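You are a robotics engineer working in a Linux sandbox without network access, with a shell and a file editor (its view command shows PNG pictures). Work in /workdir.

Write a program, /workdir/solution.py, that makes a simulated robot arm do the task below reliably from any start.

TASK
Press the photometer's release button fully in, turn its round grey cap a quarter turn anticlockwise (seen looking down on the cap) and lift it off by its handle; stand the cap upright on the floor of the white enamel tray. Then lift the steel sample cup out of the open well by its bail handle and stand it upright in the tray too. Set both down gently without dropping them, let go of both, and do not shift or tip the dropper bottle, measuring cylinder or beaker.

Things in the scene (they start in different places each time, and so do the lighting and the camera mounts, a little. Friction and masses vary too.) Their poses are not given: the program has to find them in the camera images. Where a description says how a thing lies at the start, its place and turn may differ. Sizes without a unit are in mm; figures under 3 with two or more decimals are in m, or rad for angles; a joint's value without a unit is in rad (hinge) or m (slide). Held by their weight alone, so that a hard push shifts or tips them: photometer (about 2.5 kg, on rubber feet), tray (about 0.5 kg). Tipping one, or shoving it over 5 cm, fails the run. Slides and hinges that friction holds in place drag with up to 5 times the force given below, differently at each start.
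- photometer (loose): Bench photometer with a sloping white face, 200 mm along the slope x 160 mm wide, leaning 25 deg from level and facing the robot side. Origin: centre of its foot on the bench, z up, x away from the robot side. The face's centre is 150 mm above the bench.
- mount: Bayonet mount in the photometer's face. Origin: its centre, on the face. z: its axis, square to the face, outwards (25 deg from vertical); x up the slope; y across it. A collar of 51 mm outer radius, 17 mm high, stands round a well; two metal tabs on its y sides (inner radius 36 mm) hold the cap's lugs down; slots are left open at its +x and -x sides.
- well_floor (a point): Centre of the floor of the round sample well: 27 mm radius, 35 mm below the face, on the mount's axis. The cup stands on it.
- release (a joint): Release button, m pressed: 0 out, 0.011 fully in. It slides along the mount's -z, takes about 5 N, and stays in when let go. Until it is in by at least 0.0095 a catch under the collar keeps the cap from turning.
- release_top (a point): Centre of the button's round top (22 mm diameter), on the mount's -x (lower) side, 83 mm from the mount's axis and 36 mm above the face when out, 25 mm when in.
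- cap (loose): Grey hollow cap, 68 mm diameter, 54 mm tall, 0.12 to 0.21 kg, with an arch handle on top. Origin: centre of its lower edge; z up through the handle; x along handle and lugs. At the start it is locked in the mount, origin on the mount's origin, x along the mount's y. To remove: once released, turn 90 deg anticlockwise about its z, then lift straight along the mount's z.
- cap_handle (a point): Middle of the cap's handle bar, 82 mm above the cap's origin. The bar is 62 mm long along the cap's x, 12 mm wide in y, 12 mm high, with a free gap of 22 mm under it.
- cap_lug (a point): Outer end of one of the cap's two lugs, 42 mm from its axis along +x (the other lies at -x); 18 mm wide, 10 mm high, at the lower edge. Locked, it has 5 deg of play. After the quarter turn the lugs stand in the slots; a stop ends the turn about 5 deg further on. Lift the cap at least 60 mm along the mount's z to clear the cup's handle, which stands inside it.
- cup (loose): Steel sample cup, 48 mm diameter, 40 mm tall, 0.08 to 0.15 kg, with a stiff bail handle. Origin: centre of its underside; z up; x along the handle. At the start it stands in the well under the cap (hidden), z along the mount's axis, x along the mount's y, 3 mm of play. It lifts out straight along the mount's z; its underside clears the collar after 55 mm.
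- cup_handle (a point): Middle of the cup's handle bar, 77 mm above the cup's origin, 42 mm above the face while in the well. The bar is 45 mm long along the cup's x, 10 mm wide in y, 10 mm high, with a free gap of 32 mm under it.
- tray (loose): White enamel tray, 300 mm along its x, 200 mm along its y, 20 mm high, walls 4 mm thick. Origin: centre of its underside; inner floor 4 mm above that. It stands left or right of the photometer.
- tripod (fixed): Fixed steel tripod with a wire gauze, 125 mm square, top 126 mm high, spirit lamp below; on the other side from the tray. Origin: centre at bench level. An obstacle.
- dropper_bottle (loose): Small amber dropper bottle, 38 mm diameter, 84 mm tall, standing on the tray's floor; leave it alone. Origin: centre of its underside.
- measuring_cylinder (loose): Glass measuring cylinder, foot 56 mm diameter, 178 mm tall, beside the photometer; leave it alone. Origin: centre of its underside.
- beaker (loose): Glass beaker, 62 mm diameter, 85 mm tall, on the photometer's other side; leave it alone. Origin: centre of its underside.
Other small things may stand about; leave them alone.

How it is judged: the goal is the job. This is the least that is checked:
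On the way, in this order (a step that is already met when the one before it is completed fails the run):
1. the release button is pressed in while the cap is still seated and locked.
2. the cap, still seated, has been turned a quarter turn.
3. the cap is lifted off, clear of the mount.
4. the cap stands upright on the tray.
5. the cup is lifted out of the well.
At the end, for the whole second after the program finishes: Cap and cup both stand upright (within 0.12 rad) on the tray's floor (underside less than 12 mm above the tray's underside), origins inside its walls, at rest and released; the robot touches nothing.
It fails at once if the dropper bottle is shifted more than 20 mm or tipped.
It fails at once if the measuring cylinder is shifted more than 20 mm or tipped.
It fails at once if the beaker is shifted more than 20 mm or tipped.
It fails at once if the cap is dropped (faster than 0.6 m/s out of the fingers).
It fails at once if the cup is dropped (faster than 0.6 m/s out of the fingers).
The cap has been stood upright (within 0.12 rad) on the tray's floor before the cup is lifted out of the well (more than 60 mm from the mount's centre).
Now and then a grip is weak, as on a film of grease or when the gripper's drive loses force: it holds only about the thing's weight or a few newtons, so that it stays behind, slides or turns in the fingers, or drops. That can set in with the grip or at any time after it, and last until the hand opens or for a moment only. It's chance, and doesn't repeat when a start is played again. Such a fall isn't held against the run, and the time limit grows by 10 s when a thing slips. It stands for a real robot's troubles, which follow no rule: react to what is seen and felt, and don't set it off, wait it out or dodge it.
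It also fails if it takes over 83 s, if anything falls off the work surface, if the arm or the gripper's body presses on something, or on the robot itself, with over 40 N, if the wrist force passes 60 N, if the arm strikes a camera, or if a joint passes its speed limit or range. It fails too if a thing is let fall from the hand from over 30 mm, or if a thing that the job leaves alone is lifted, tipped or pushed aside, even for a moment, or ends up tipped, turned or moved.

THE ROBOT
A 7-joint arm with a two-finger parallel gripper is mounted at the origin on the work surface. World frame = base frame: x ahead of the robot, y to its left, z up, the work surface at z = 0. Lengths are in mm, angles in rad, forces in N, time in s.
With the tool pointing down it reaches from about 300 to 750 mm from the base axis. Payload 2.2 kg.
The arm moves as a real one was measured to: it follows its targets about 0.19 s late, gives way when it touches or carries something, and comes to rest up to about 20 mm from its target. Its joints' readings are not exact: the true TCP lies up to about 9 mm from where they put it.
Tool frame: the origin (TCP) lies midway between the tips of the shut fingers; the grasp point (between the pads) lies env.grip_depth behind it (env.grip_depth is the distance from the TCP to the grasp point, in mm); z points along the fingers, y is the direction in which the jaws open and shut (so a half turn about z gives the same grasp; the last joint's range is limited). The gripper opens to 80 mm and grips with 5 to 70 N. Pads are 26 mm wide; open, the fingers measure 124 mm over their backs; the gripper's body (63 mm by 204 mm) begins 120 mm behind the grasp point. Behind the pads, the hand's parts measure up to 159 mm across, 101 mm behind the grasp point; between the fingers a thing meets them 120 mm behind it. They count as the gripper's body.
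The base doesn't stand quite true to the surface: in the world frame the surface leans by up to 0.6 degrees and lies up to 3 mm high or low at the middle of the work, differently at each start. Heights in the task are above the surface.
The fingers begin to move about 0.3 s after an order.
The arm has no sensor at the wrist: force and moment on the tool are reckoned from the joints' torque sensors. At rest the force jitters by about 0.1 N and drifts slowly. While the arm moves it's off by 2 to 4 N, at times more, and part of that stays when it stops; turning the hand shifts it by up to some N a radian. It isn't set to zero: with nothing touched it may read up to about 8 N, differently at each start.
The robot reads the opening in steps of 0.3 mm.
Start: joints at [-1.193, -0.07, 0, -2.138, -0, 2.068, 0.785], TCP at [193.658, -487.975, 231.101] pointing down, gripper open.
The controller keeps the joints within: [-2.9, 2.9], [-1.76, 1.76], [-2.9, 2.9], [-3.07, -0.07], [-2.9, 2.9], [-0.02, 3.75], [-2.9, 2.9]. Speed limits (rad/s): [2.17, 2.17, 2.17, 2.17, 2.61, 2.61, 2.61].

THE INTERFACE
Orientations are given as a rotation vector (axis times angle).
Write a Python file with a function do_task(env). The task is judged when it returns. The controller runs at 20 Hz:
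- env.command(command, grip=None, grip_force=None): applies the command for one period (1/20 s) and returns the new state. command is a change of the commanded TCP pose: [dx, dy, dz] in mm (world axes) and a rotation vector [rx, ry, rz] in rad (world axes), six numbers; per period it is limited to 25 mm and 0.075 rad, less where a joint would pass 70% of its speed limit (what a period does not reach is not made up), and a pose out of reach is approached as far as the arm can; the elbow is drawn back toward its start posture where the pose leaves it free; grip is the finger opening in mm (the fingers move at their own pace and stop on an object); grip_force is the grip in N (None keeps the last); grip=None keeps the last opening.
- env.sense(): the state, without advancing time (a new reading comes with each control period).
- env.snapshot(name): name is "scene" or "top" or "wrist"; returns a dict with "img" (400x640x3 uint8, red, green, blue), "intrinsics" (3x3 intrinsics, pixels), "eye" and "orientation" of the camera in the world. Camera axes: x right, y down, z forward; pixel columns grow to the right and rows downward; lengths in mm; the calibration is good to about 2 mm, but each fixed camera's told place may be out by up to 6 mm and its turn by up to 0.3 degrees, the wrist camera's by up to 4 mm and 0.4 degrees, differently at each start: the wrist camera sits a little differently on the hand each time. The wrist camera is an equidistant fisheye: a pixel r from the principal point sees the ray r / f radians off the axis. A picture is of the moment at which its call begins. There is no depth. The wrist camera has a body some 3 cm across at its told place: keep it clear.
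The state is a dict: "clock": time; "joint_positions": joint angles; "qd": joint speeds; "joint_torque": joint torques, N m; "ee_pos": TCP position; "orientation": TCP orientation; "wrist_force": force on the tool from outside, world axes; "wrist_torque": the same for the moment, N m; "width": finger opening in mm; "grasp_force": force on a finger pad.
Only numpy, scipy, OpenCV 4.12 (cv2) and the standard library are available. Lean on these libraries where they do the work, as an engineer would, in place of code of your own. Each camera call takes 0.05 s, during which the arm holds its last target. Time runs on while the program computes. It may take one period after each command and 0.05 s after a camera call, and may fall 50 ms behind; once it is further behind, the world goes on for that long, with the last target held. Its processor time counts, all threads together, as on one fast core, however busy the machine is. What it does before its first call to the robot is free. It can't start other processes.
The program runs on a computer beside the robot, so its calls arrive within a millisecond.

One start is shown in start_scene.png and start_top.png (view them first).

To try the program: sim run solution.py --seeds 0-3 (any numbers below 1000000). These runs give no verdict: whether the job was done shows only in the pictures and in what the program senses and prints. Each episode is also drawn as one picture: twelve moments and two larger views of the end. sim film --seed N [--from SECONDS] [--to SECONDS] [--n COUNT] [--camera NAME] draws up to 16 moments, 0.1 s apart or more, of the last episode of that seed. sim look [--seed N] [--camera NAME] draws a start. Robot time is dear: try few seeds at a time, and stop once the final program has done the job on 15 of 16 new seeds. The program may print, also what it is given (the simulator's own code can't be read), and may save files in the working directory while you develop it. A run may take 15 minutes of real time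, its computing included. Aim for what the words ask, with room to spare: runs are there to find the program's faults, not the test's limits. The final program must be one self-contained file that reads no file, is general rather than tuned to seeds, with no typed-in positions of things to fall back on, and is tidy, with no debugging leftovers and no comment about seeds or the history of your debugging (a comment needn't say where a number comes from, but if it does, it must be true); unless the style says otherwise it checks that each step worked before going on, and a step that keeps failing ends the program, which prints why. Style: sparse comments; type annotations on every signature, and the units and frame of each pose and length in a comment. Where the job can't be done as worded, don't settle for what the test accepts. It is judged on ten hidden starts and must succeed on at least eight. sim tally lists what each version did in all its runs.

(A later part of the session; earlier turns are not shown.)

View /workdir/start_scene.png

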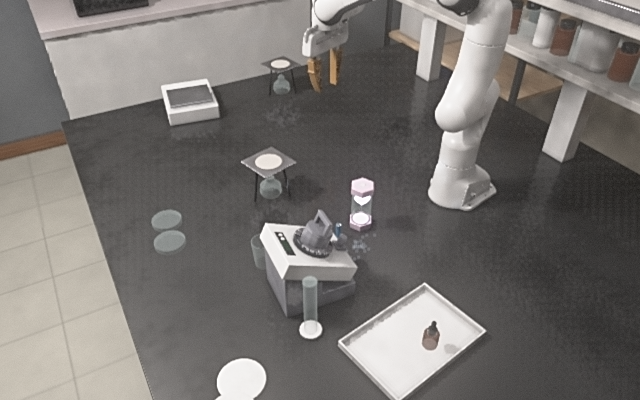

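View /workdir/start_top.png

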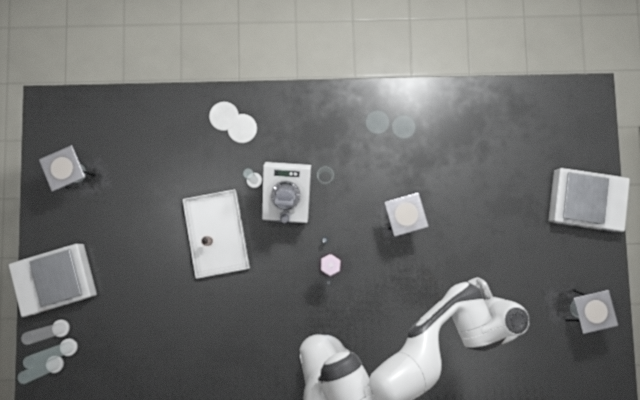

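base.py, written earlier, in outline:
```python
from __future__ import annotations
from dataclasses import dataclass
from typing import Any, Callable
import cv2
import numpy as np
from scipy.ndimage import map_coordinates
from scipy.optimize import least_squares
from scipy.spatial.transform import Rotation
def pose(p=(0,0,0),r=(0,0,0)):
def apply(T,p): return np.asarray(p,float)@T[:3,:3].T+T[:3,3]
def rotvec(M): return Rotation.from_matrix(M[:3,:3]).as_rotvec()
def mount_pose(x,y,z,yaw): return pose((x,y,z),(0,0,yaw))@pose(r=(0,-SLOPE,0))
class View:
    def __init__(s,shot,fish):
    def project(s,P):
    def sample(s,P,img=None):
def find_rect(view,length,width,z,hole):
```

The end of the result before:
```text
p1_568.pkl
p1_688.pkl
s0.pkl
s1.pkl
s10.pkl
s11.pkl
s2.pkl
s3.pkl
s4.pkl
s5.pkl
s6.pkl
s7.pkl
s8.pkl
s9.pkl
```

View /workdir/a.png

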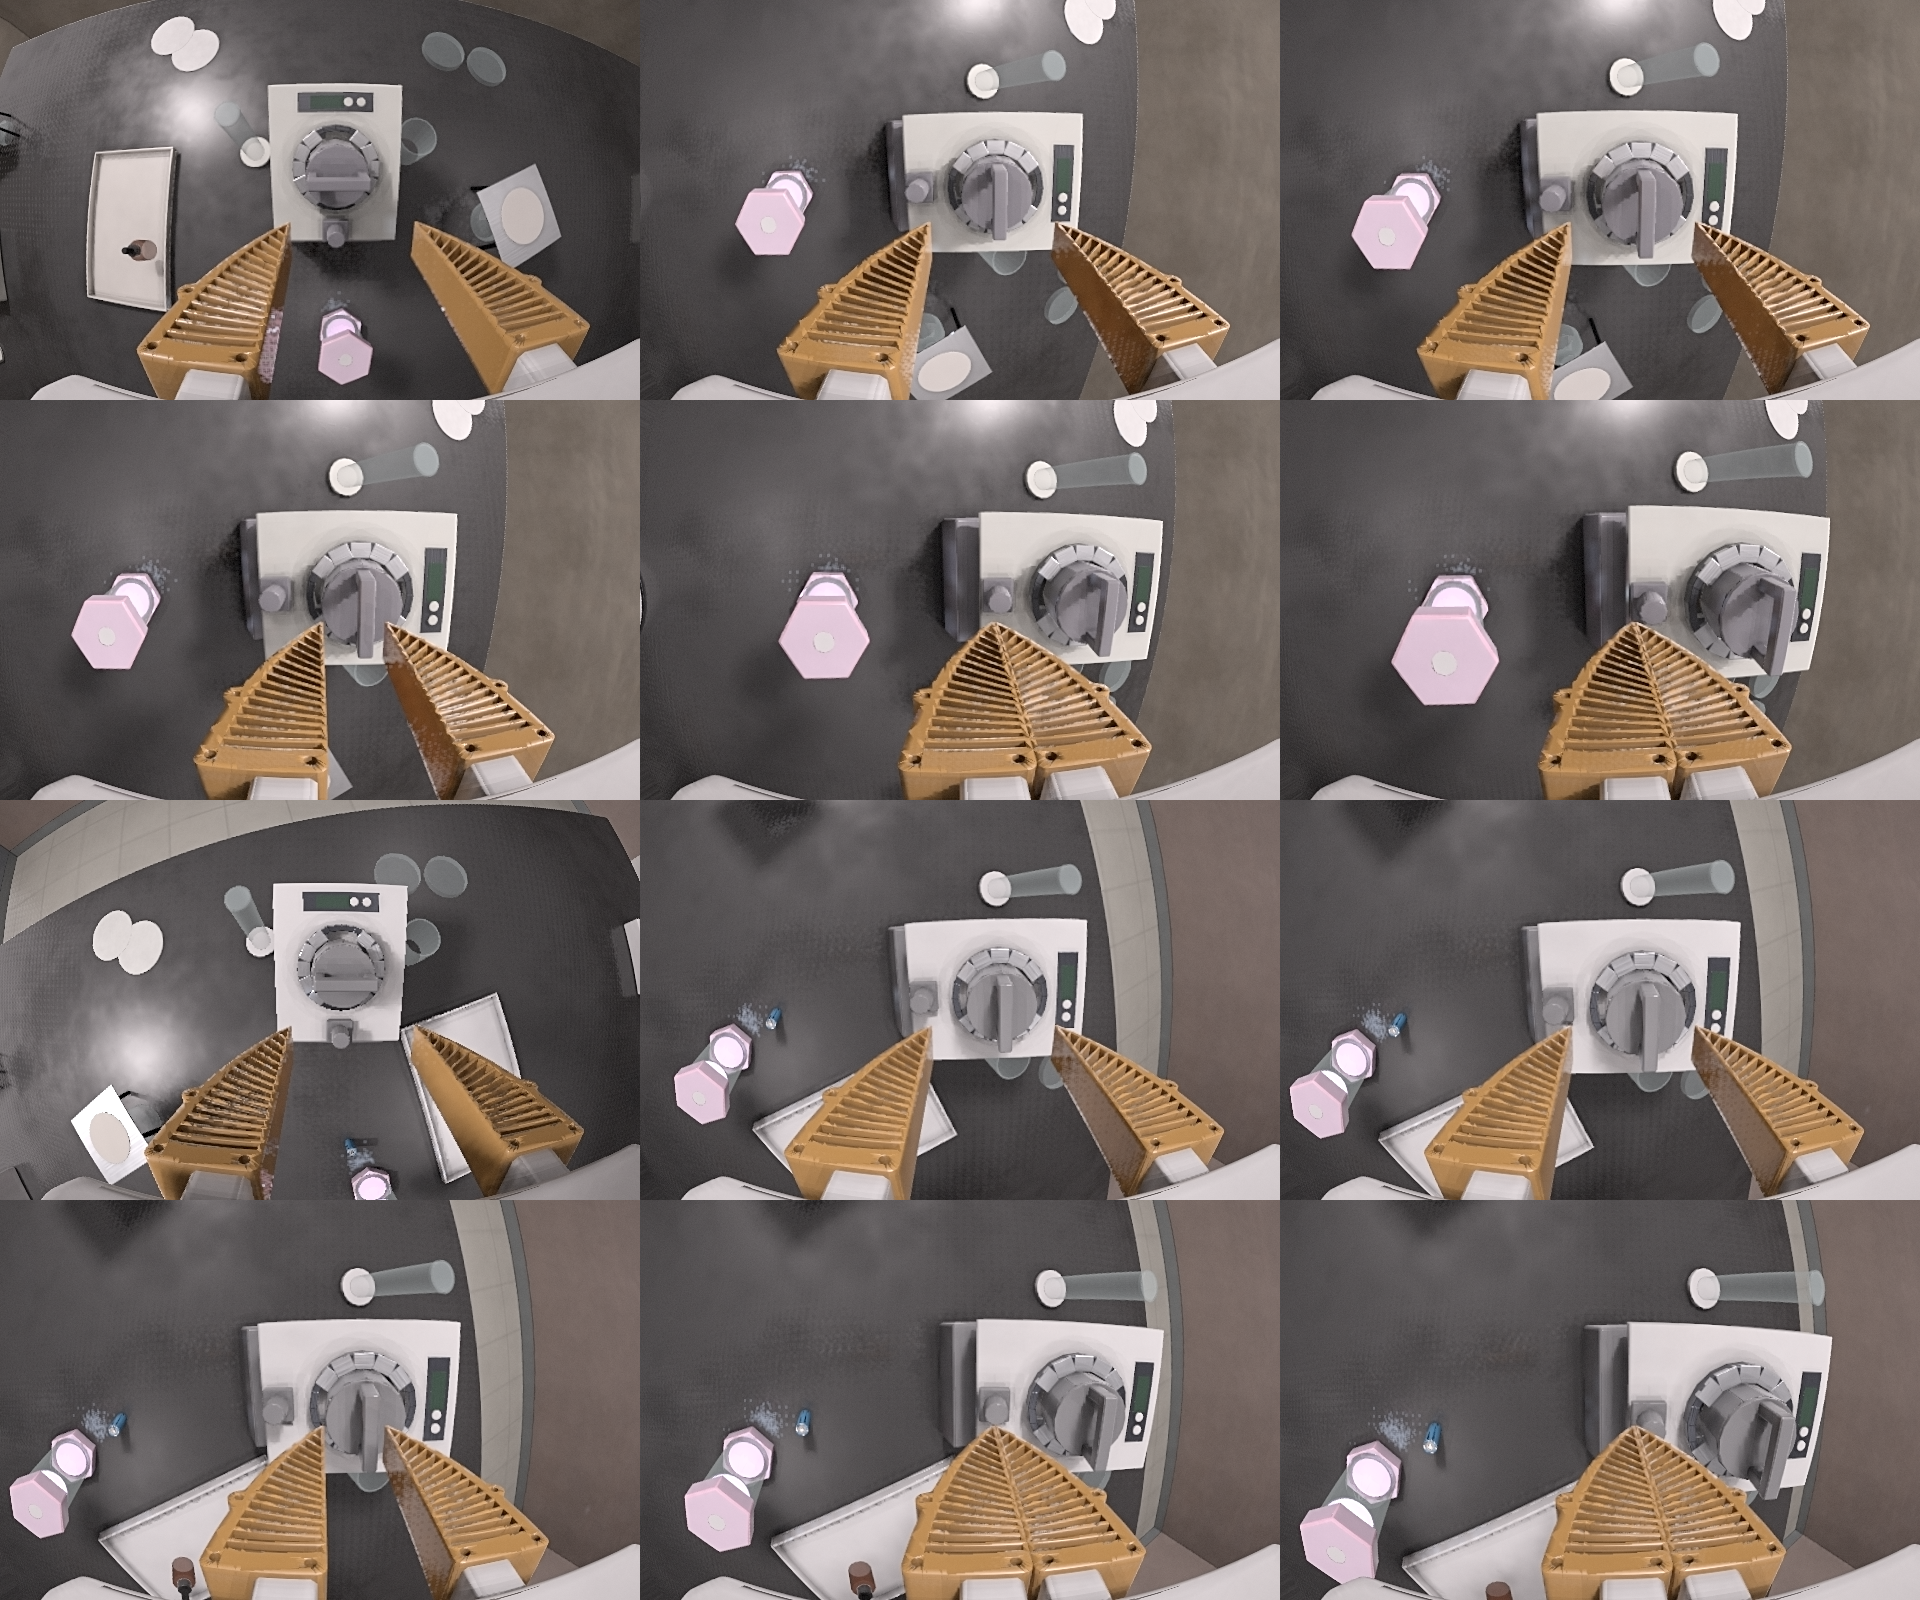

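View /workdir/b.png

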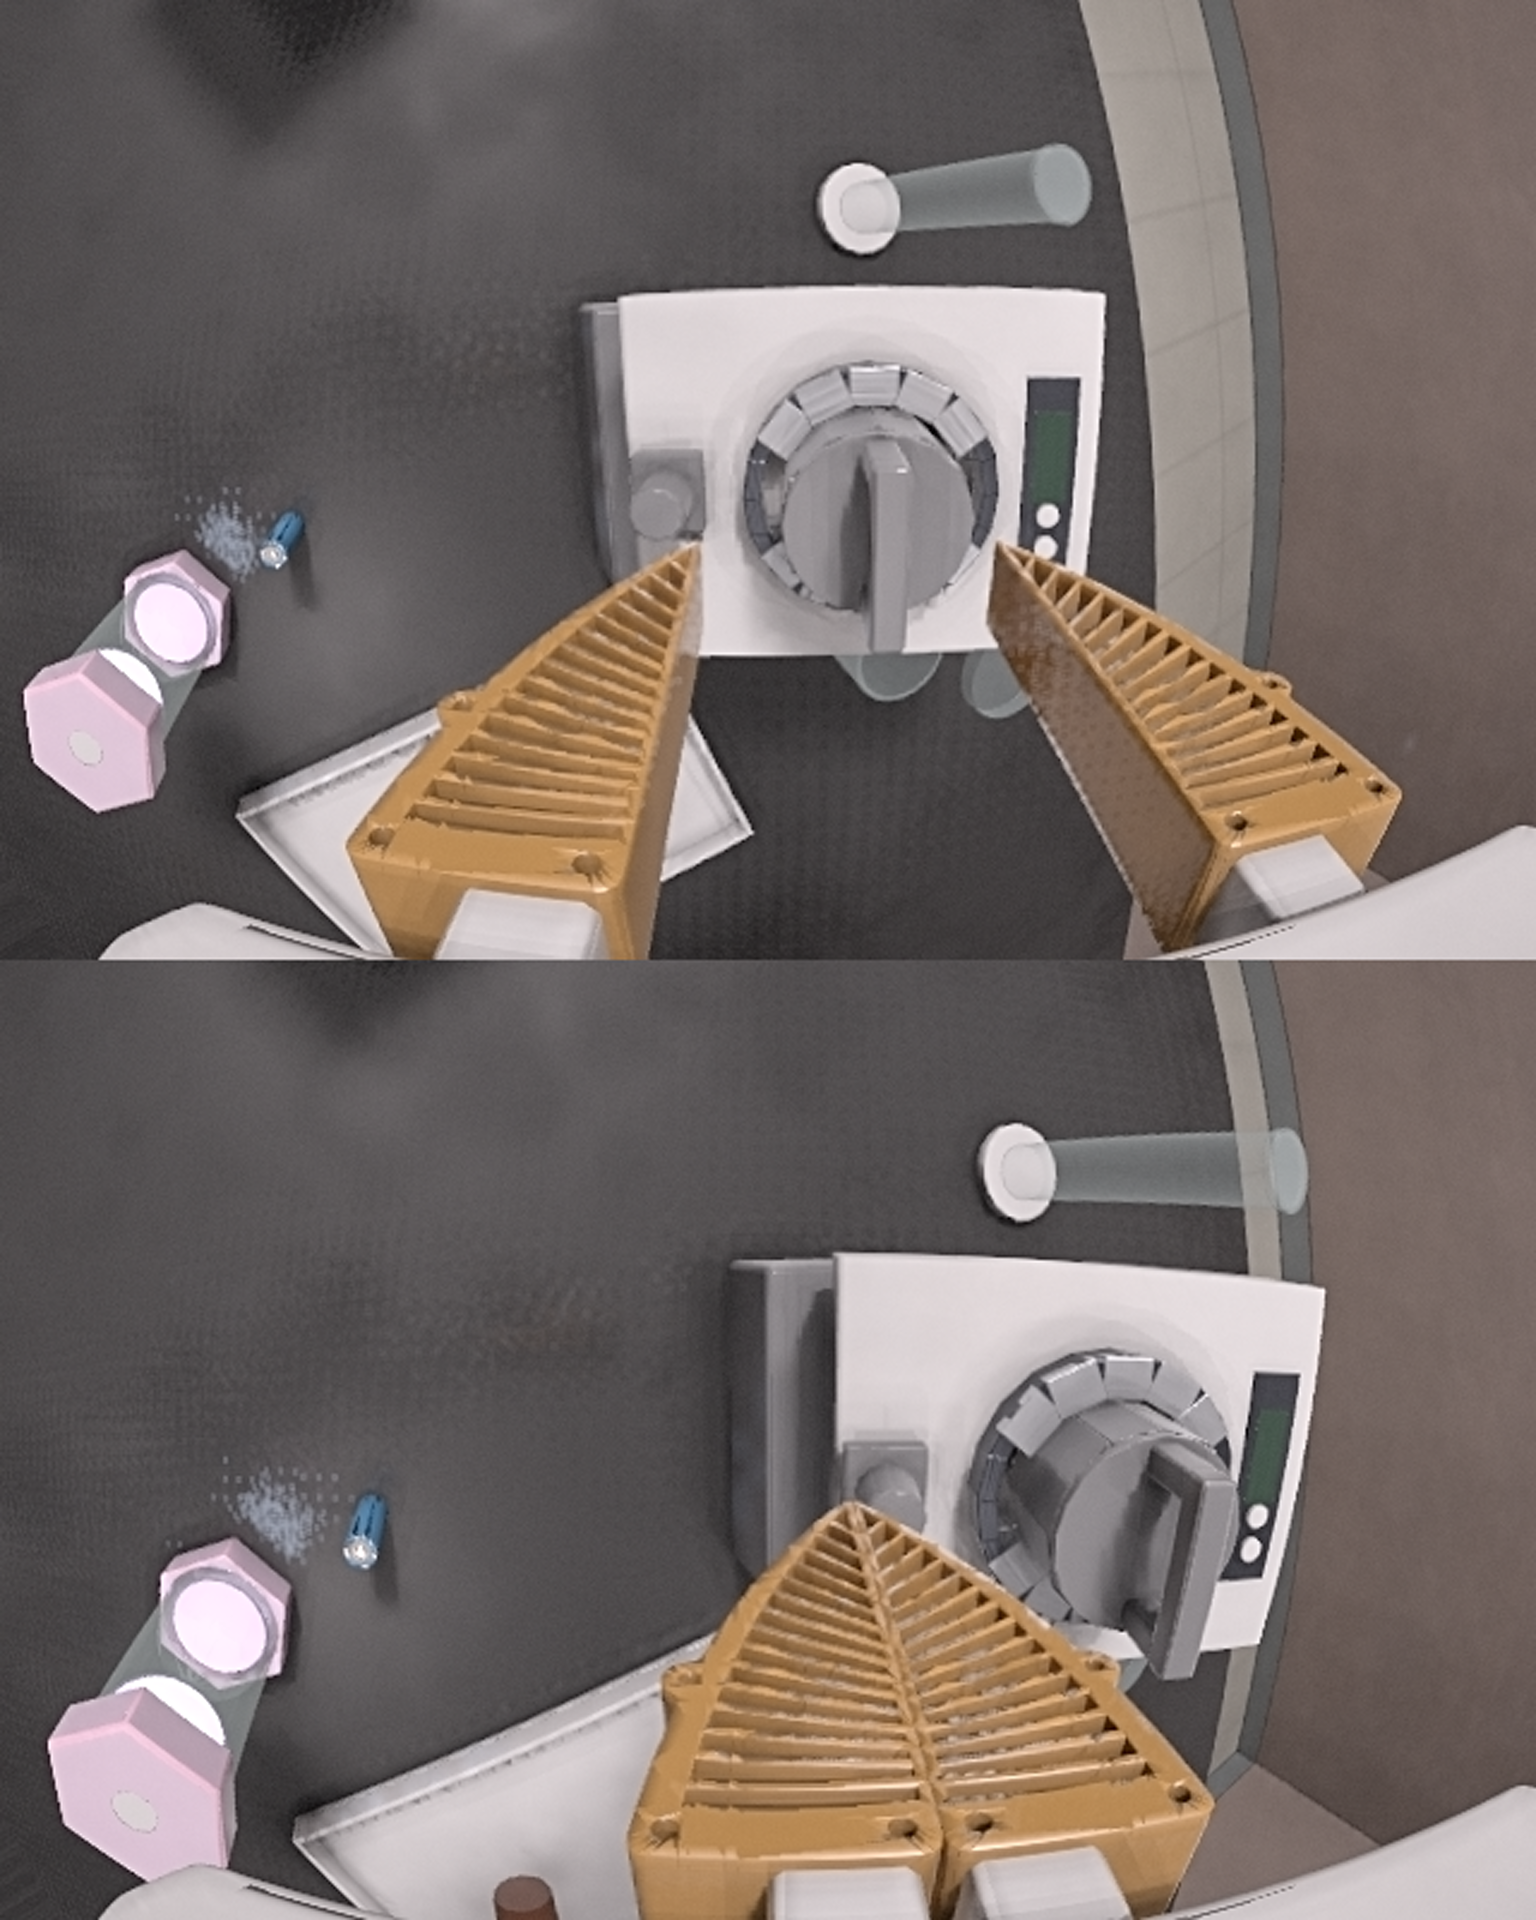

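```bash
cd /workdir; cat > t2.py <<'E'
from base import *
import pickle
np.set_printoptions(precision=2,suppress=True)
o=[];A=[]
ys=np.arange(-90,90,.25);zs=np.arange(15,-125,-.25)
for i in range(12):
    d=pickle.load(open(f'data/s{i}.pkl','rb'));v=View(d['wrist'],True);T=pose(d['s']['ee_pos'],d['s']['orientation'])
    G=np.stack(np.broadcast_arrays(13,ys[None],zs[:,None]),-1)
    A.append(v.sample(apply(T,G),v.img))
    im=cv2.resize(v.img,None,fx=3,fy=3,interpolation=cv2.INTER_CUBIC)
    for sx in(-13,13):
      for sy in(-40.3,40.3):
        for z in np.arange(0,-101,-10):
            u=v.project(apply(T,[sx,sy,z]))*3+1;cv2.circle(im,tuple(np.round(u).astype(int)),2,(0,255,0),-1)
    o.append(im[640:1200,760:1560])
cv2.imwrite('a.png',np.vstack([np.hstack(o[k:k+2]) for k in(0,2,4)])[...,::-1])
r=[]
for f in(568,688):
    M,log,sh=pickle.load(open(f'data/p1_{f}.pkl','rb'))
    v=View(sh[1][1],True);g=np.arange(120,-120,-1/3)
    r.append(v.sample(apply(M,np.stack(np.broadcast_arrays(g[:,None],g[None],0),-1)),v.img))
cv2.imwrite('b.png',np.vstack([np.hstack([A[0],np.mean(A,0).astype(np.uint8)]),np.hstack(r)])[...,::-1])
for T,s in log[60:140:2]: print(s['clock'],T[:3,3],s['ee_pos'],s['wrist_force'],s['wrist_torque'])
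for T,s in log[150:205:2]: print(s['clock'],s['width'],s['grasp_force'],s['wrist_force'])
E
python3 t2.py
```

View /workdir/a.png

View /workdir/b.png

```text
3.225 [598.76 -36.22 323.22] [564.94 -59.96 321.66] [-0.13  1.87 -1.43] [ 0.29  0.68 -0.07]
3.325 [606.12 -28.03 322.58] [577.72 -46.21 320.35] [ 0.93  0.92 -1.79] [0.35 0.69 0.05]
3.425 [609.94 -23.77 322.24] [588.08 -35.57 319.23] [ 0.04 -1.39 -2.02] [0.46 0.66 0.1 ]
3.525 [610.44 -23.22 322.2 ] [595.61 -28.14 318.18] [ 0.73 -0.72 -0.96] [0.33 0.74 0.11]
3.625 [610.44 -23.22 322.2 ] [600.06 -23.63 317.2 ] [ 0.08 -0.23 -1.47] [0.36 0.72 0.03]
3.725 [610.44 -23.22 322.2 ] [601.9  -22.14 316.83] [-0.99 -0.08 -1.99] [ 0.38  0.68 -0.03]
3.825 [610.44 -23.22 322.2 ] [602.5  -22.5  317.16] [-1.64  1.06 -0.58] [ 0.2   0.73 -0.15]
3.925 [610.44 -23.22 322.2 ] [602.61 -23.16 317.67] [-0.78  0.55  0.05] [ 0.17  0.79 -0.08]
4.025 [610.44 -23.22 322.2 ] [602.62 -23.43 318.06] [-0.33 -0.06 -1.33] [ 0.28  0.78 -0.03]
4.125 [610.44 -23.22 322.2 ] [602.63 -23.37 318.26] [ 0.35 -0.2  -0.19] [0.22 0.82 0.03]
4.275 [610.49 -23.23 322.09] [602.65 -23.15 318.29] [ 0.4  -0.06  0.17] [0.19 0.85 0.04]
4.375 [610.84 -23.33 321.3 ] [602.65 -23.05 318.18] [1.84 0.16 0.36] [0.18 0.9  0.12]
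4.475 [611.51 -23.5  319.82] [602.66 -23.2  317.96] [2.17 1.25 0.06] [0.15 0.9  0.1 ]
4.575 [612.44 -23.75 317.75] [602.8  -22.93 317.28] [-0.19  2.    0.34] [ 0.12  0.83 -0.1 ]
4.675 [613.59 -24.06 315.21] [603.44 -22.3  316.12] [-0.11 -0.58 -0.8 ] [0.3  0.8  0.02]
4.775 [614.9  -24.41 312.29] [604.48 -22.35 314.39] [ 1.77 -0.08 -2.31] [0.37 0.82 0.11]
4.875 [616.33 -24.8  309.11] [605.82 -22.92 312.04] [ 0.33 -0.22 -1.17] [0.27 0.82 0.  ]
4.975 [617.84 -25.2  305.77] [607.36 -23.58 309.16] [-0.81  1.31 -1.69] [ 0.21  0.78 -0.08]
5.075 [619.37 -25.61 302.38] [609.   -24.1  305.92] [ 0.22  1.27 -0.71] [0.13 0.86 0.  ]
5.175 [620.87 -26.01 299.03] [610.66 -24.46 302.5 ] [-1.04  0.31 -0.8 ] [ 0.16  0.79 -0.06]
5.275 [622.31 -26.4  295.85] [612.28 -24.74 299.01] [-1.27  2.04 -1.24] [ 0.08  0.78 -0.05]
5.375 [623.62 -26.75 292.94] [613.8  -24.99 295.58] [-2.43  1.45 -2.02] [ 0.14  0.73 -0.12]
5.475 [624.77 -27.06 290.39] [615.19 -25.22 292.28] [-1.    0.91 -1.64] [ 0.11  0.8  -0.02]
5.575 [625.7  -27.31 288.32] [616.41 -25.43 289.24] [-2.13  1.71 -2.09] [ 0.06  0.76 -0.02]
5.675 [626.36 -27.48 286.84] [617.43 -25.6  286.55] [-0.94 -0.07 -1.13] [ 0.12  0.78 -0.02]
5.775 [626.72 -27.58 286.05] [618.23 -25.7  284.34] [-1.42  0.76 -0.54] [0.03 0.72 0.01]
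5.875 [626.77 -27.59 285.95] [618.77 -25.73 282.74] [-2.28  0.76 -1.48] [ 0.06  0.72 -0.  ]
5.975 [626.77 -27.59 285.95] [619.04 -25.68 281.85] [-2.28  1.31 -1.53] [0.01 0.71 0.03]
6.075 [626.77 -27.59 285.95] [619.1  -25.58 281.63] [-1.85  2.02 -2.1 ] [-0.02  0.78  0.06]
6.175 [626.77 -27.59 285.95] [619.14 -25.41 281.68] [-1.03  1.83 -1.81] [0.01 0.82 0.08]
6.275 [626.77 -27.59 285.95] [619.16 -25.3  281.72] [-0.2   0.61 -2.34] [0.09 0.9  0.02]
6.375 [626.77 -27.59 285.95] [619.17 -25.28 281.75] [-0.03  0.19 -2.48] [0.13 0.92 0.01]
6.475 [626.77 -27.59 285.95] [619.17 -25.3  281.78] [-0.68  0.24 -2.68] [0.13 0.88 0.  ]
6.625 [627.05 -27.67 285.32] [619.18 -25.33 281.82] [-0.93  0.26 -2.39] [ 0.11  0.85 -0.01]
6.725 [629.   -28.19 280.99] [619.2  -25.36 281.8 ] [-0.83  0.75 -2.7 ] [0.11 0.9  0.02]
6.825 [632.14 -29.03 274.01] [619.81 -25.58 281.13] [-1.12  0.64 -0.66] [0.06 0.81 0.02]
6.925 [635.68 -29.98 266.16] [621.63 -26.17 278.21] [-2.3   0.98 -2.17] [ 0.1   0.78 -0.01]
7.025 [638.82 -30.82 259.18] [624.5  -27.17 272.29] [-2.04  0.92 -1.62] [ 0.07  0.76 -0.01]
7.125 [640.77 -31.35 254.85] [627.75 -28.36 264.24] [-1.8   2.28 -1.14] [-0.05  0.73  0.08]
7.225 [641.05 -31.42 254.23] [630.55 -29.41 256.06] [-1.86  0.22 -3.45] [ 0.13  0.81 -0.03]
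7.825 80.61900000000001 0.0 [-2.16  0.78 -3.73]
7.975 80.61900000000001 0.0 [-2.02  0.3  -3.38]
8.075 80.61900000000001 0.0 [-2.    0.48 -3.16]
8.175 80.61900000000001 0.0 [-2.    0.31 -3.39]
8.275 78.17600000000002 0.0 [-2.05  0.28 -3.31]
8.375 69.8 0.0 [-2.16  0.47 -3.43]
8.475 59.679 0.0 [-1.73  0.4  -3.37]
8.575 49.907000000000004 0.0 [-1.81  0.35 -3.64]
8.675 41.531000000000006 0.0 [-1.78  0.35 -3.39]
8.775 40.135000000000005 0.0 [-1.76  0.1  -3.47]
8.875 40.135000000000005 0.0 [-1.53  0.11 -3.52]
9.025 40.135000000000005 0.0 [-1.68  0.05 -3.58]
9.125 40.135000000000005 0.0 [-1.43 -0.29 -3.62]
9.225 40.135000000000005 0.0 [-1.68 -1.02 -3.66]
9.325 37.692 0.0 [-1.35  0.29 -0.67]
9.425 29.316000000000003 0.0 [-0.51  0.01 -0.71]
9.525 19.195 0.0 [-1.53 -1.2  -3.02]
9.625 9.423 0.0 [-1.34  1.9  -0.59]
9.725 1.3960000000000001 0.0 [-0.3   0.82 -2.45]
9.825 0.34900000000000003 0.0 [-1.45  1.41 -3.13]
9.925 0.34900000000000003 0.0 [-3.09  0.2  -3.59]
10.025 0.34900000000000003 0.0 [-1.85  1.52 -1.35]
10.125 0.34900000000000003 0.0 [-0.35  0.48 -3.63]
10.225 0.34900000000000003 0.0 [-0.33  0.32 -3.83]
10.325 0.34900000000000003 0.0 [-0.35  0.29 -4.06]
10.425 0.34900000000000003 0.0 [-0.51  0.22 -3.95]
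10.575 0.34900000000000003 0.0 [-0.47  0.03 -4.11]
10.675 0.34900000000000003 0.0 [-0.02  0.74 -3.57]
```

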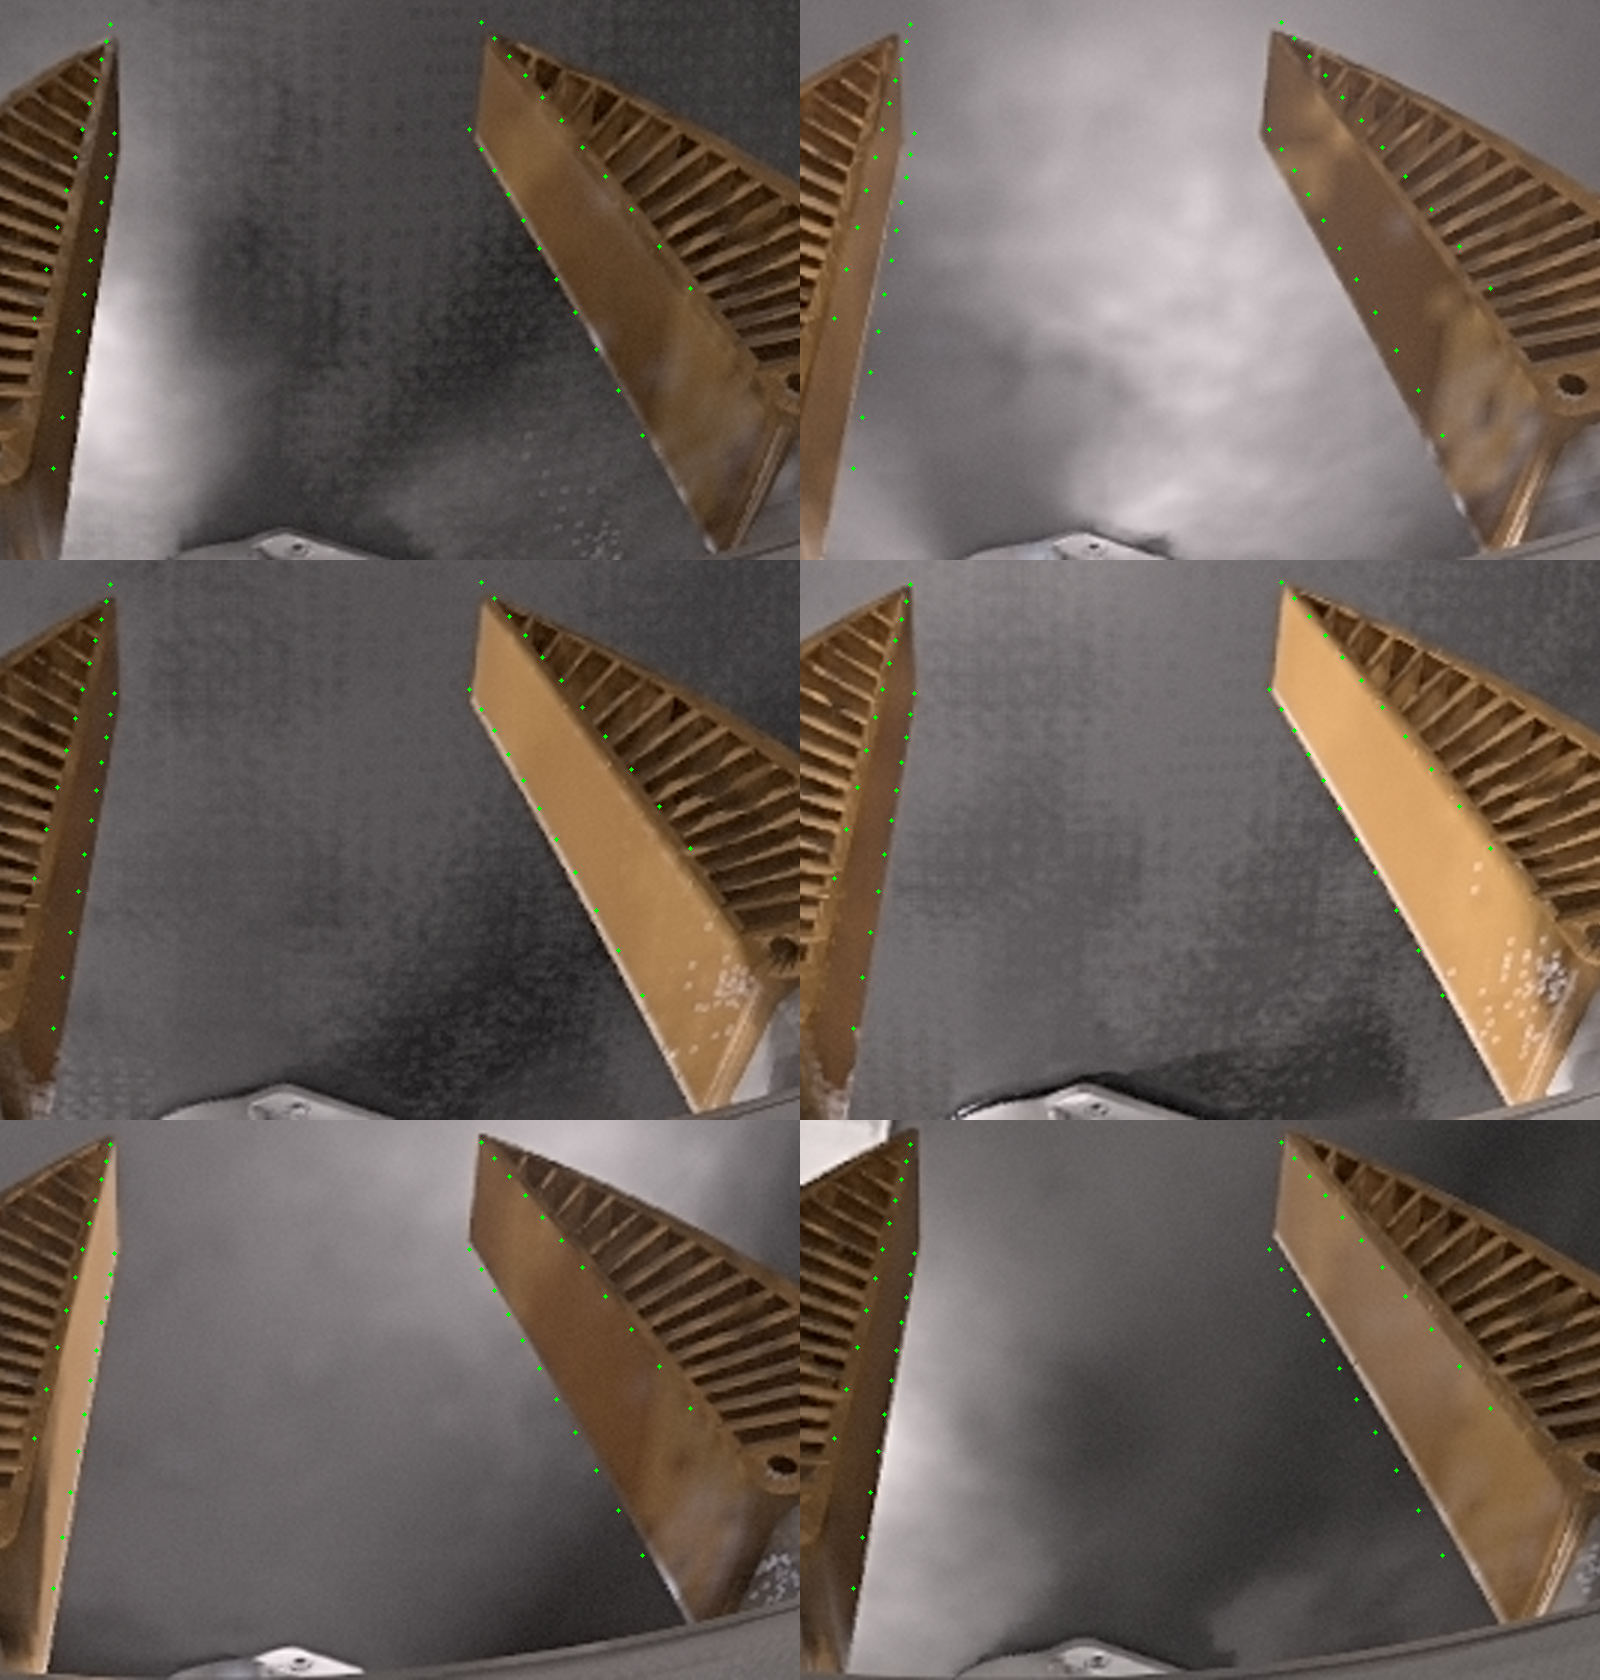

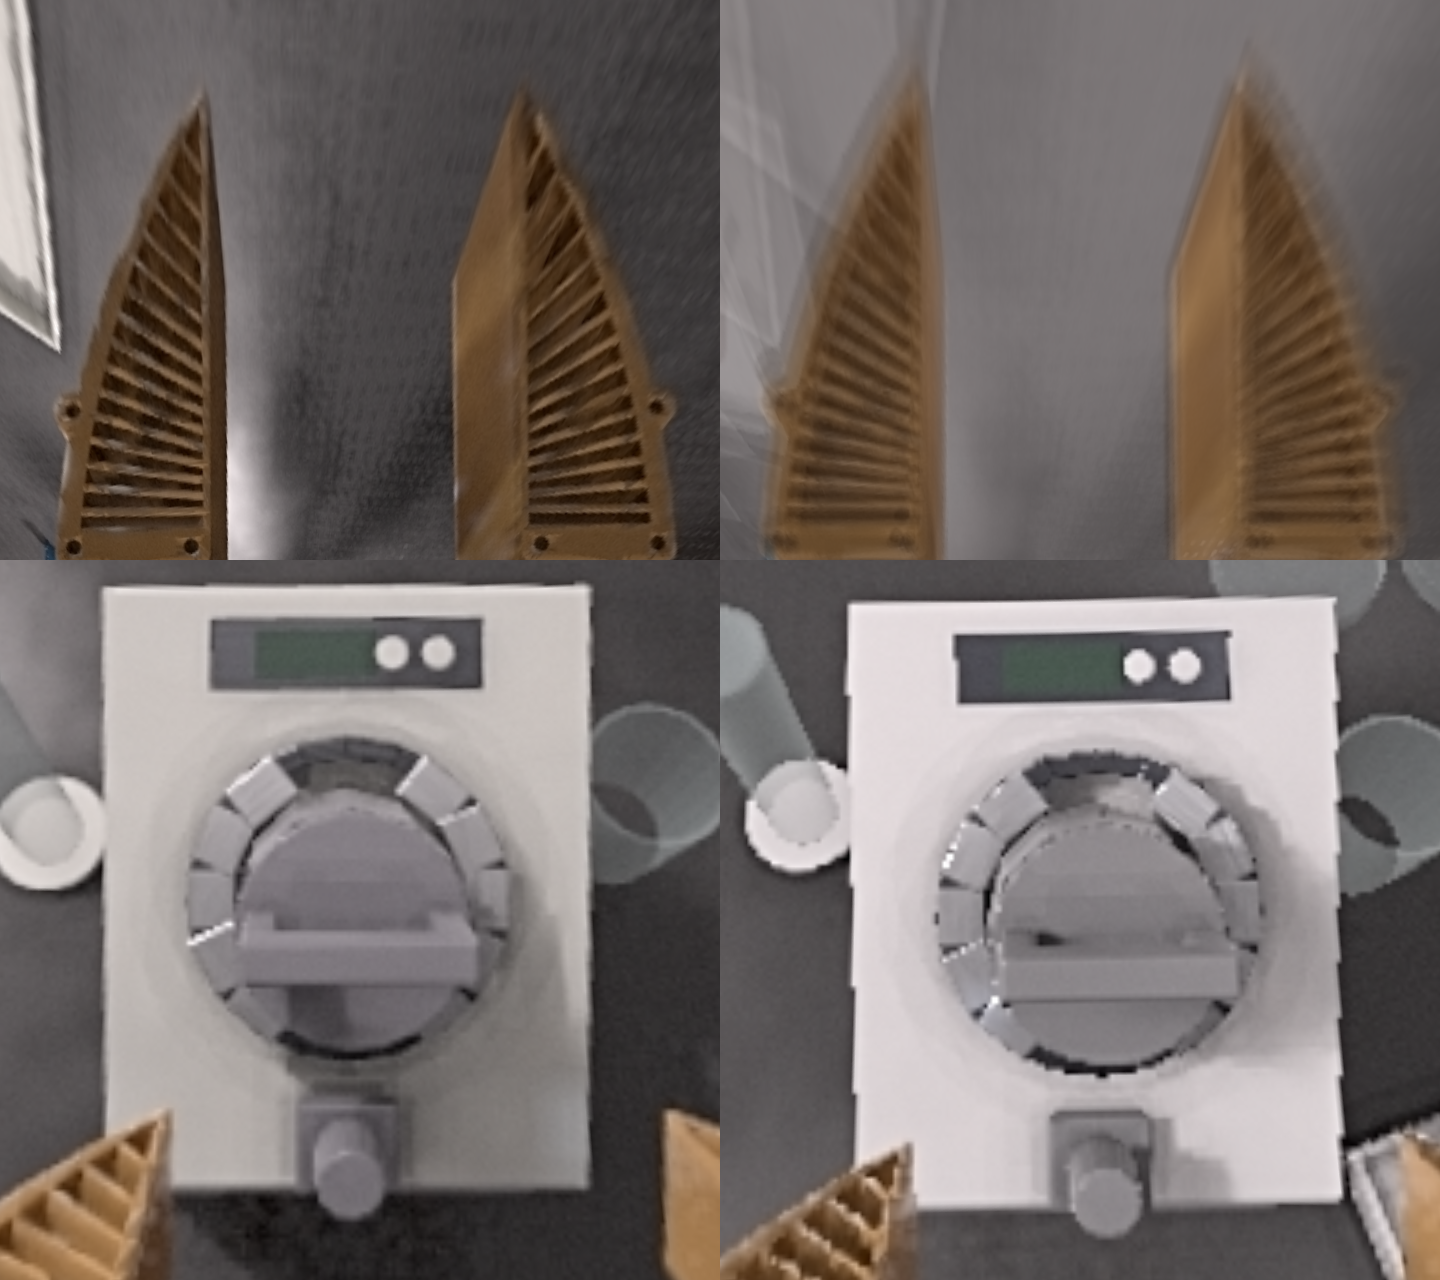

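```bash
cd /workdir; cat > vis.py <<'E'
"""Open the photometer and stand its cap and sample cup in the tray.

Lengths are in mm, angles in rad, forces in N, times in s. A pose is a 4x4 matrix.
"""
from dataclasses import dataclass
from typing import Any, Callable, Optional, Sequence

import cv2
import numpy as np
from numpy.linalg import inv, norm
from numpy.typing import ArrayLike
from scipy.ndimage import gaussian_filter1d
from scipy.optimize import least_squares
from scipy.spatial.transform import Rotation

cv2.setNumThreads(1)
Array = np.ndarray

SLOPE = np.radians(25)
FACE_HEIGHT = 150.0  # mm above the bench
FACE_SIZE = (200.0, 160.0)  # mm, mount x and y
COLLAR_RADIUS = 51.0  # mm about the mount's z
TRAY_SIZE = (300.0, 200.0)  # mm, tray x and y
TRAY_RIM, TRAY_FLOOR = 20.0, 4.0  # mm, tray z
PAD_HALF = 13.0  # mm, tool x
# A finger's back: (tool z, thickness along tool y), mm.
FINGER_BACK = ((-4.0, 3), (-20.0, 11.0), (-38.0, 19.0), (-56.0, 26.0), (-74.0, 31.0))


class Failure(Exception):
    """A step that could not be done."""


# ---------------------------------------------------------------- geometry

def pose(place: ArrayLike = (0, 0, 0), turn: ArrayLike = (0, 0, 0)) -> Array:
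    """Pose from a place (mm) and a rotation vector (rad), both in its parent frame."""
    out = np.eye(4)
    out[:3, :3] = Rotation.from_rotvec(np.array(turn, float)).as_matrix()
    out[:3, 3] = place
    return out


def apply(frame: Array, points: ArrayLike) -> Array:
    """Points (mm) given in a frame, expressed in its parent."""
    return np.asarray(points, float) @ frame[:3, :3].T + frame[:3, 3]


def difference(to: Array, start: Array) -> Array:
    """Shift (mm) and rotation vector (rad) between two poses, in their parent's axes."""
    turn = Rotation.from_matrix(to[:3, :3] @ start[:3, :3].T).as_rotvec()
    return np.r_[to[:3, 3] - start[:3, 3], turn]


def displaced(start: Array, change: Array) -> Array:
    """Inverse of difference: change is mm and rad in the parent's axes."""
    out = pose(turn=change[3:]) @ start
    out[:3, 3] = start[:3, 3] + change[:3]
    return out


def edge(start: ArrayLike, end: ArrayLike, bright: ArrayLike, pitch: float) -> Array:
    """Edge samples (point, tangent, direction to the bright side); mm, model frame."""
    along = np.subtract(end, start)
    count = max(2, int(norm(along) / pitch))
    points = np.add(start, np.outer((np.arange(count) + 0.5) / count, along))
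    return np.stack(np.broadcast_arrays(points, along / norm(along), bright), axis=1)


def rectangle(centre: ArrayLike, size: ArrayLike, bright_inside: bool = True) -> Array:
    """Edge samples of a rectangle square to z; mm, model frame."""
    corners = np.array([(1, 1, 0), (-1, 1, 0), (-1, -1, 0), (1, -1, 0)]) * np.r_[size, 0] / 2
    side = -1 if bright_inside else 1
    return np.concatenate([edge(a + centre, b + centre, side * (a + b) / norm(a + b), 5)
                           for a, b in zip(corners, np.roll(corners, 1, axis=0))])


def finger_edges(width: float) -> Array:
    """The fingers' outline as the wrist camera sees it; mm, tool frame."""
    parts = []
    for side in (-1, 1):
        y = side * width / 2
        parts.append(edge((PAD_HALF - 3, y, 0), (2 - PAD_HALF, y, 0), (0, side, 0), 2))
        parts.append(edge((-PAD_HALF, y, -3), (-PAD_HALF, y, -90), (0, side, 0), 3))
        back = [(PAD_HALF, y + side * thickness, z) for z, thickness in FINGER_BACK]
        parts += [edge(a, b, (0, -side, 0), 2) for a, b in zip(back, back[1:])]
    return np.concatenate(parts)


# The white face and its dark display (mount frame), and the tray's rim (tray frame); mm.
FACE_EDGES = np.concatenate([rectangle((0, 0, 0), FACE_SIZE), rectangle((78, 0, 1), (24, 90), False)])
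TRAY_EDGES = rectangle((0, 0, TRAY_RIM), TRAY_SIZE)


# ---------------------------------------------------------------- vision

class View:
    """A picture with its camera model."""

    def __init__(self, shot: dict, correction: Optional[Array] = None) -> None:
        """correction, for the wrist fisheye only: its true pose in its told frame (mm)."""
        self.fisheye = correction is not None
        self.camera = pose(shot["eye"], shot["orientation"])  # world, mm
        if self.fisheye:
            self.camera = self.camera @ correction
        self.intrinsics = np.asarray(shot["intrinsics"], float)
        self.rgb = shot["img"].astype(np.float32)
        self.grey = cv2.cvtColor(self.rgb, cv2.COLOR_RGB2GRAY)
        self.orange = self.rgb[..., 0] - self.rgb[..., 2]

    def project(self, points: ArrayLike) -> Array:
        """Pixels of world points (mm)."""
        local = apply(inv(self.camera), points)
        if self.fisheye:
            off = np.maximum(norm(local[..., :2], axis=-1, keepdims=True), 1e-9)
            unit = local[..., :2] / off * np.arctan2(off, local[..., 2:])
        else:
            unit = local[..., :2] / local[..., 2:]
        return unit * self.intrinsics[0, 0] + self.intrinsics[:2, 2]

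    def fingers(self) -> Array:
        """Picture that is 1 on and close to the orange fingers."""
        mask = (self.orange > 0.3 * self.grey + 8).astype(np.uint8)
        return cv2.dilate(mask, np.ones((9, 9), np.uint8)).astype(np.float32)


def sample(picture: Array, pixels: Array) -> Array:
    """Interpolate a picture at a list or a grid of pixels."""
    grid = pixels.astype(np.float32)
    values = cv2.remap(picture, grid if grid.ndim == 3 else grid[None], None, cv2.INTER_LINEAR)
    return values if grid.ndim == 3 else values[0]


def plane(xs: Array, ys: Array, z: float) -> Array:
    """Grid of points (mm) square to z."""
    return np.stack(np.broadcast_arrays(xs[:, None], ys[None], z), axis=-1)


def gradient(picture: Array) -> Array:
    return np.dstack(np.gradient(cv2.GaussianBlur(picture.astype(np.float32), (0, 0), 1)))


def find_rectangle(top: View, size: ArrayLike, height: float, hole: float, yaws: Array) -> Array:
    """Level world pose (mm) of the best bright rectangle in reach; size, height, hole radius in mm."""
    step = 5.0  # mm
    grid = plane(np.arange(50, 950, step), np.arange(-780, 780, step), height)
    slopes = gradient(np.log(sample(top.grey, top.project(grid)) + 20))
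    slopes /= norm(slopes, axis=2, keepdims=True) + 0.05
    half = int(norm(size) / 2 / step) + 4
    patch = plane(*[np.arange(-half, half + 1) * step] * 2, 0)
    found = []
    for yaw in yaws:
        local = apply(pose(turn=(0, 0, -yaw)), patch)[..., :2]
        template = gradient((abs(local) < np.divide(size, 2)).all(axis=2) & (norm(local, axis=2) >= hole))
        _, score, _, (col, row) = cv2.minMaxLoc(cv2.matchTemplate(slopes, template, cv2.TM_CCORR))
        found.append((score / norm(template, axis=2).sum(), pose(grid[row + half, col + half], (0, 0, yaw))))
    return max(found, key=lambda item: item[0])[1]


def fit_edges(view: View, picture: Array, edges: Array, guess: Array, spread: ArrayLike,
              reaches: Sequence[float], hidden: Optional[Array] = None) -> tuple[Array, float]:
    """Fit a model's world pose (mm) to a picture; also returns the share of its edges found.

    spread: how far the guess is trusted (mm and rad, world axes); reaches: search in pixels per round.
    """
    change = np.zeros(6)
    for reach in reaches:
        frame = displaced(guess, change)
        pixels = view.project(apply(frame, edges[:, 0]))
        along, bright = (view.project(apply(frame, edges[:, 0] + edges[:, k])) - pixels for k in (1, 2))
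        normals = along[:, ::-1] * (1, -1) / norm(along, axis=1, keepdims=True)
        normals *= np.sign((normals * bright).sum(axis=1, keepdims=True))
        offsets = np.arange(-reach - 2, reach + 2.1, 0.25)
        lines = pixels[:, None] + offsets[:, None] * normals[:, None]
        rise = 4 * gaussian_filter1d(sample(picture, lines), 3, axis=1, order=1)
        found = lines[np.arange(len(lines)), rise.argmax(axis=1)]
        visible = ((pixels > 3) & (pixels < np.subtract(picture.shape[::-1], 4))).all(axis=1)
        if hidden is not None:
            visible &= (sample(hidden, pixels) == 0) & (sample(hidden, found) == 0)
        used = visible & (rise.max(axis=1) > 5)
        if used.sum() < 20:
            return guess, 0.0

        def misses(trial: Array) -> Array:
            seen = view.project(apply(displaced(guess, trial), edges[used, 0]))
            return ((seen - found[used]) * normals[used]).sum(axis=1)

        def residuals(trial: Array) -> Array:
            miss = misses(trial)
            return np.r_[miss / (1 + (miss / (0.25 * reach)) ** 2) ** 0.4, trial / spread]

        change = least_squares(residuals, change, method="lm", x_scale=spread, ftol=1e-3).x
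    return displaced(guess, change), float((abs(misses(change)) < 1).sum() / visible.sum())


def calibrate_wrist(view: View, tool: Array, width: float) -> tuple[Array, float]:
    """The wrist camera's true pose in its told frame (mm), from where it sees the fingers."""
    seen, share = fit_edges(view, view.orange, finger_edges(width), tool, [3] * 3 + [0.003] * 3, (12, 5, 2))
    return inv(view.camera) @ tool @ inv(seen) @ view.camera, share
E
cat > t3.py <<'E'
import vis
from vis import *
import pickle,time
np.set_printoptions(precision=3,suppress=True,linewidth=150)
D=[pickle.load(open(f'data/s{i}.pkl','rb')) for i in range(12)]
for it in range(6):
    prof=[];C=[];inn=[]
    for d in D:
        v=View(d['wrist'],np.eye(4));T=pose(d['s']['ee_pos'],d['s']['orientation']);w=d['s']['width']
        t=time.time();c,sh=calibrate_wrist(v,T,w);t=time.time()-t
        v2=View(d['wrist'],c);e=difference(inv(T)@v2.camera,inv(T)@v.camera);C.append(e)
        if it==5:print(e,sh,t)
        v=v2;p=[];q=[]
        for side in(-1,1):
            r=[]
            zz,tt=np.array(vis.FINGER_BACK).T;sl=np.gradient(tt,zz)
            o=np.arange(-3,3,.05)
            for z,th,s in zip(zz,tt,sl):
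                dz=np.linspace(-2,2,7)[:,None]
                P=np.stack(np.broadcast_arrays(13,side*(w/2+th+o[None]+s*dz),z+dz),-1)
                g=gaussian_filter1d(sample(v.orange,v.project(apply(T,P))).mean(0),12,order=1);r.append(th+o[g.argmin()])
            p.append(r)
            for z in(-10,-45,-80):
                P=np.stack(np.broadcast_arrays(-13,side*(w/2+o[None]),z+dz),-1)
                g=gaussian_filter1d(sample(v.orange,v.project(apply(T,P))).mean(0),12,order=1);q.append(o[g.argmax()])
        prof.append(p);inn.append(q)
    m=np.median(prof,0);print(m,np.median(inn,0),'mean',np.mean(C,0))
    vis.FINGER_BACK=tuple(zip(zz,m.mean(0)))
print(np.array(vis.FINGER_BACK))
for i,f in((3,568),(2,688)):
    d=D[i];c,_=calibrate_wrist(View(d['wrist'],np.eye(4)),pose(d['s']['ee_pos'],d['s']['orientation']),d['s']['width'])
    M,log,sh=pickle.load(open(f'data/p1_{f}.pkl','rb'))
    for s,shot in sh[1:8]:
        v=View(shot,c);t=time.time()
        F,q=fit_edges(v,v.grey,FACE_EDGES,M,[15,15,10,.004,.004,.1],(16,6,2),v.fingers())
        print(difference(F,M),q,time.time()-t,difference(fit_edges(v,v.grey,FACE_EDGES,F,[15,15,10,.1,.1,.1],(3,2),v.fingers())[0],M))
E
python3 t3.py
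```

```text
[[ 3.475 10.925 18.7   26.2   31.65 ]
 [ 2.85  10.2   18.825 26.1   31.7  ]] [-0.125 -0.1   -0.125 -0.1   -0.125 -0.05 ] mean [ 0.064 -0.474 -1.006  0.     0.001 -0.001]
[[ 3.462 10.912 18.662 26.15  31.65 ]
 [ 2.912 10.137 18.787 26.125 31.8  ]] [-0.075 -0.1   -0.1   -0.1   -0.1   -0.05 ] mean [ 0.225 -0.541 -1.197  0.     0.    -0.002]
[[ 3.487 10.9   18.675 26.137 31.65 ]
 [ 2.912 10.125 18.75  26.137 31.775]] [-0.075 -0.1   -0.1   -0.1   -0.1   -0.05 ] mean [ 0.238 -0.544 -1.203  0.     0.    -0.002]
[[ 3.45  10.862 18.662 26.137 31.637]
 [ 2.925 10.112 18.712 26.137 31.787]] [-0.075 -0.1   -0.1   -0.1   -0.1   -0.025] mean [ 0.248 -0.545 -1.263 -0.     0.    -0.002]
[[ 3.487 10.837 18.637 26.112 31.637]
 [ 2.887 10.112 18.737 26.112 31.762]] [-0.05 -0.1  -0.1  -0.1  -0.1  -0.05] mean [ 0.249 -0.542 -1.281  0.     0.    -0.002]
[ 1.633 -1.903 -0.843 -0.002  0.    -0.   ] 0.8986486486486487 0.011476516723632812
[ 0.985  2.011 -0.346 -0.001 -0.    -0.001] 0.972972972972973 0.012240409851074219
[ 2.438 -0.934 -1.55   0.001 -0.    -0.003] 0.9797297297297297 0.010240554809570312
[-0.898 -1.003 -0.143 -0.001  0.001 -0.003] 0.9324324324324325 0.010497093200683594
[-1.474 -1.03  -4.544 -0.     0.001 -0.003] 0.972972972972973 0.010650396347045898
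[-3.311 -1.234 -2.769  0.001  0.    -0.002] 0.9932432432432432 0.010970830917358398
[-0.489 -2.071  1.805 -0.001  0.001 -0.002] 0.9662162162162162 0.01029515266418457
[-0.673  0.348 -1.013  0.     0.001 -0.002] 0.9391891891891891 0.010360002517700195
[ 0.495  1.225  0.156  0.003  0.    -0.002] 0.9864864864864865 0.010157585144042969
[-0.368 -1.932 -0.408 -0.    -0.001 -0.   ] 0.8918918918918919 0.01314997673034668
[ 1.749  1.887 -2.625 -0.001 -0.    -0.001] 0.9797297297297297 0.012373685836791992
[ 2.855 -1.923 -3.244  0.002  0.    -0.004] 0.918918918918919 0.012041330337524414
[[ 3.437 10.825 18.637 26.112 31.625]
 [ 2.912 10.1   18.712 26.087 31.775]] [-0.075 -0.1   -0.1   -0.05  -0.1   -0.05 ] mean [ 0.245 -0.547 -1.294  0.     0.    -0.002]
[[ -4.      3.175]
 [-20.     10.462]
 [-38.     18.675]
 [-56.     26.1  ]
 [-74.     31.7  ]]
[ 7.576  5.447  8.087  0.    -0.002  0.006] 0.949438202247191 0.018426895141601562 [ 7.456  5.623  8.005 -0.011 -0.025  0.   ]
[ 8.745  4.906  8.091 -0.002 -0.001  0.001] 0.9746835443037974 0.012451887130737305 [ 8.454  5.094  7.323 -0.019 -0.026 -0.006]
[ 8.653  5.909  8.171 -0.002 -0.001  0.003] 0.9731543624161074 0.013978242874145508 [ 8.318  6.06   7.094 -0.022 -0.03  -0.007]
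[ 8.985  5.985  7.688 -0.001 -0.001  0.004] 0.9868421052631579 0.013484954833984375 [ 8.462  6.045  6.609 -0.014 -0.037 -0.003]
[ 7.056  6.317  9.165 -0.002 -0.001  0.004] 0.9554140127388535 0.012333393096923828 [ 7.713  6.432  6.98  -0.01  -0.031 -0.001]
[ 7.617  7.657  8.629 -0.002 -0.001  0.006] 0.8169934640522876 0.012518644332885742 [ 8.401  7.776  7.361 -0.01  -0.015  0.001]
[ 7.7    7.645  8.606 -0.002 -0.001  0.006] 0.8289473684210527 0.012881755828857422 [ 8.616  7.755  7.104 -0.011 -0.018 -0.   ]
[ 4.312 -4.867  9.451 -0.    -0.001  0.018] 0.9608938547486033 0.01392817497253418 [ 4.094 -4.842  9.683 -0.001 -0.01   0.019]
[ 4.574 -3.193 10.735 -0.002  0.     0.012] 0.9294871794871795 0.01337575912475586 [ 4.724 -3.098  9.938 -0.027 -0.007  0.004]
[ 4.743 -2.728 10.153 -0.002  0.     0.014] 0.9383561643835616 0.013654232025146484 [ 4.607 -2.579  9.332 -0.026 -0.015  0.007]
[ 5.212 -2.74   9.634 -0.001 -0.001  0.017] 0.9194630872483222 0.013835906982421875 [ 4.709 -2.604  8.402 -0.01  -0.037  0.018]
[ 3.256 -1.307 11.196 -0.    -0.001  0.015] 0.9870967741935484 0.01307368278503418 [ 4.128 -1.607  9.311 -0.008 -0.023  0.013]
[ 3.176 -0.297 10.759 -0.    -0.     0.014] 0.8843537414965986 0.011201858520507812 [ 3.368 -0.339 10.379 -0.001 -0.005  0.013]
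[ 3.254 -0.413 10.758 -0.    -0.     0.015] 0.8716216216216216 0.011407613754272461 [ 4.16  -0.74   8.895 -0.007 -0.02   0.013]
```

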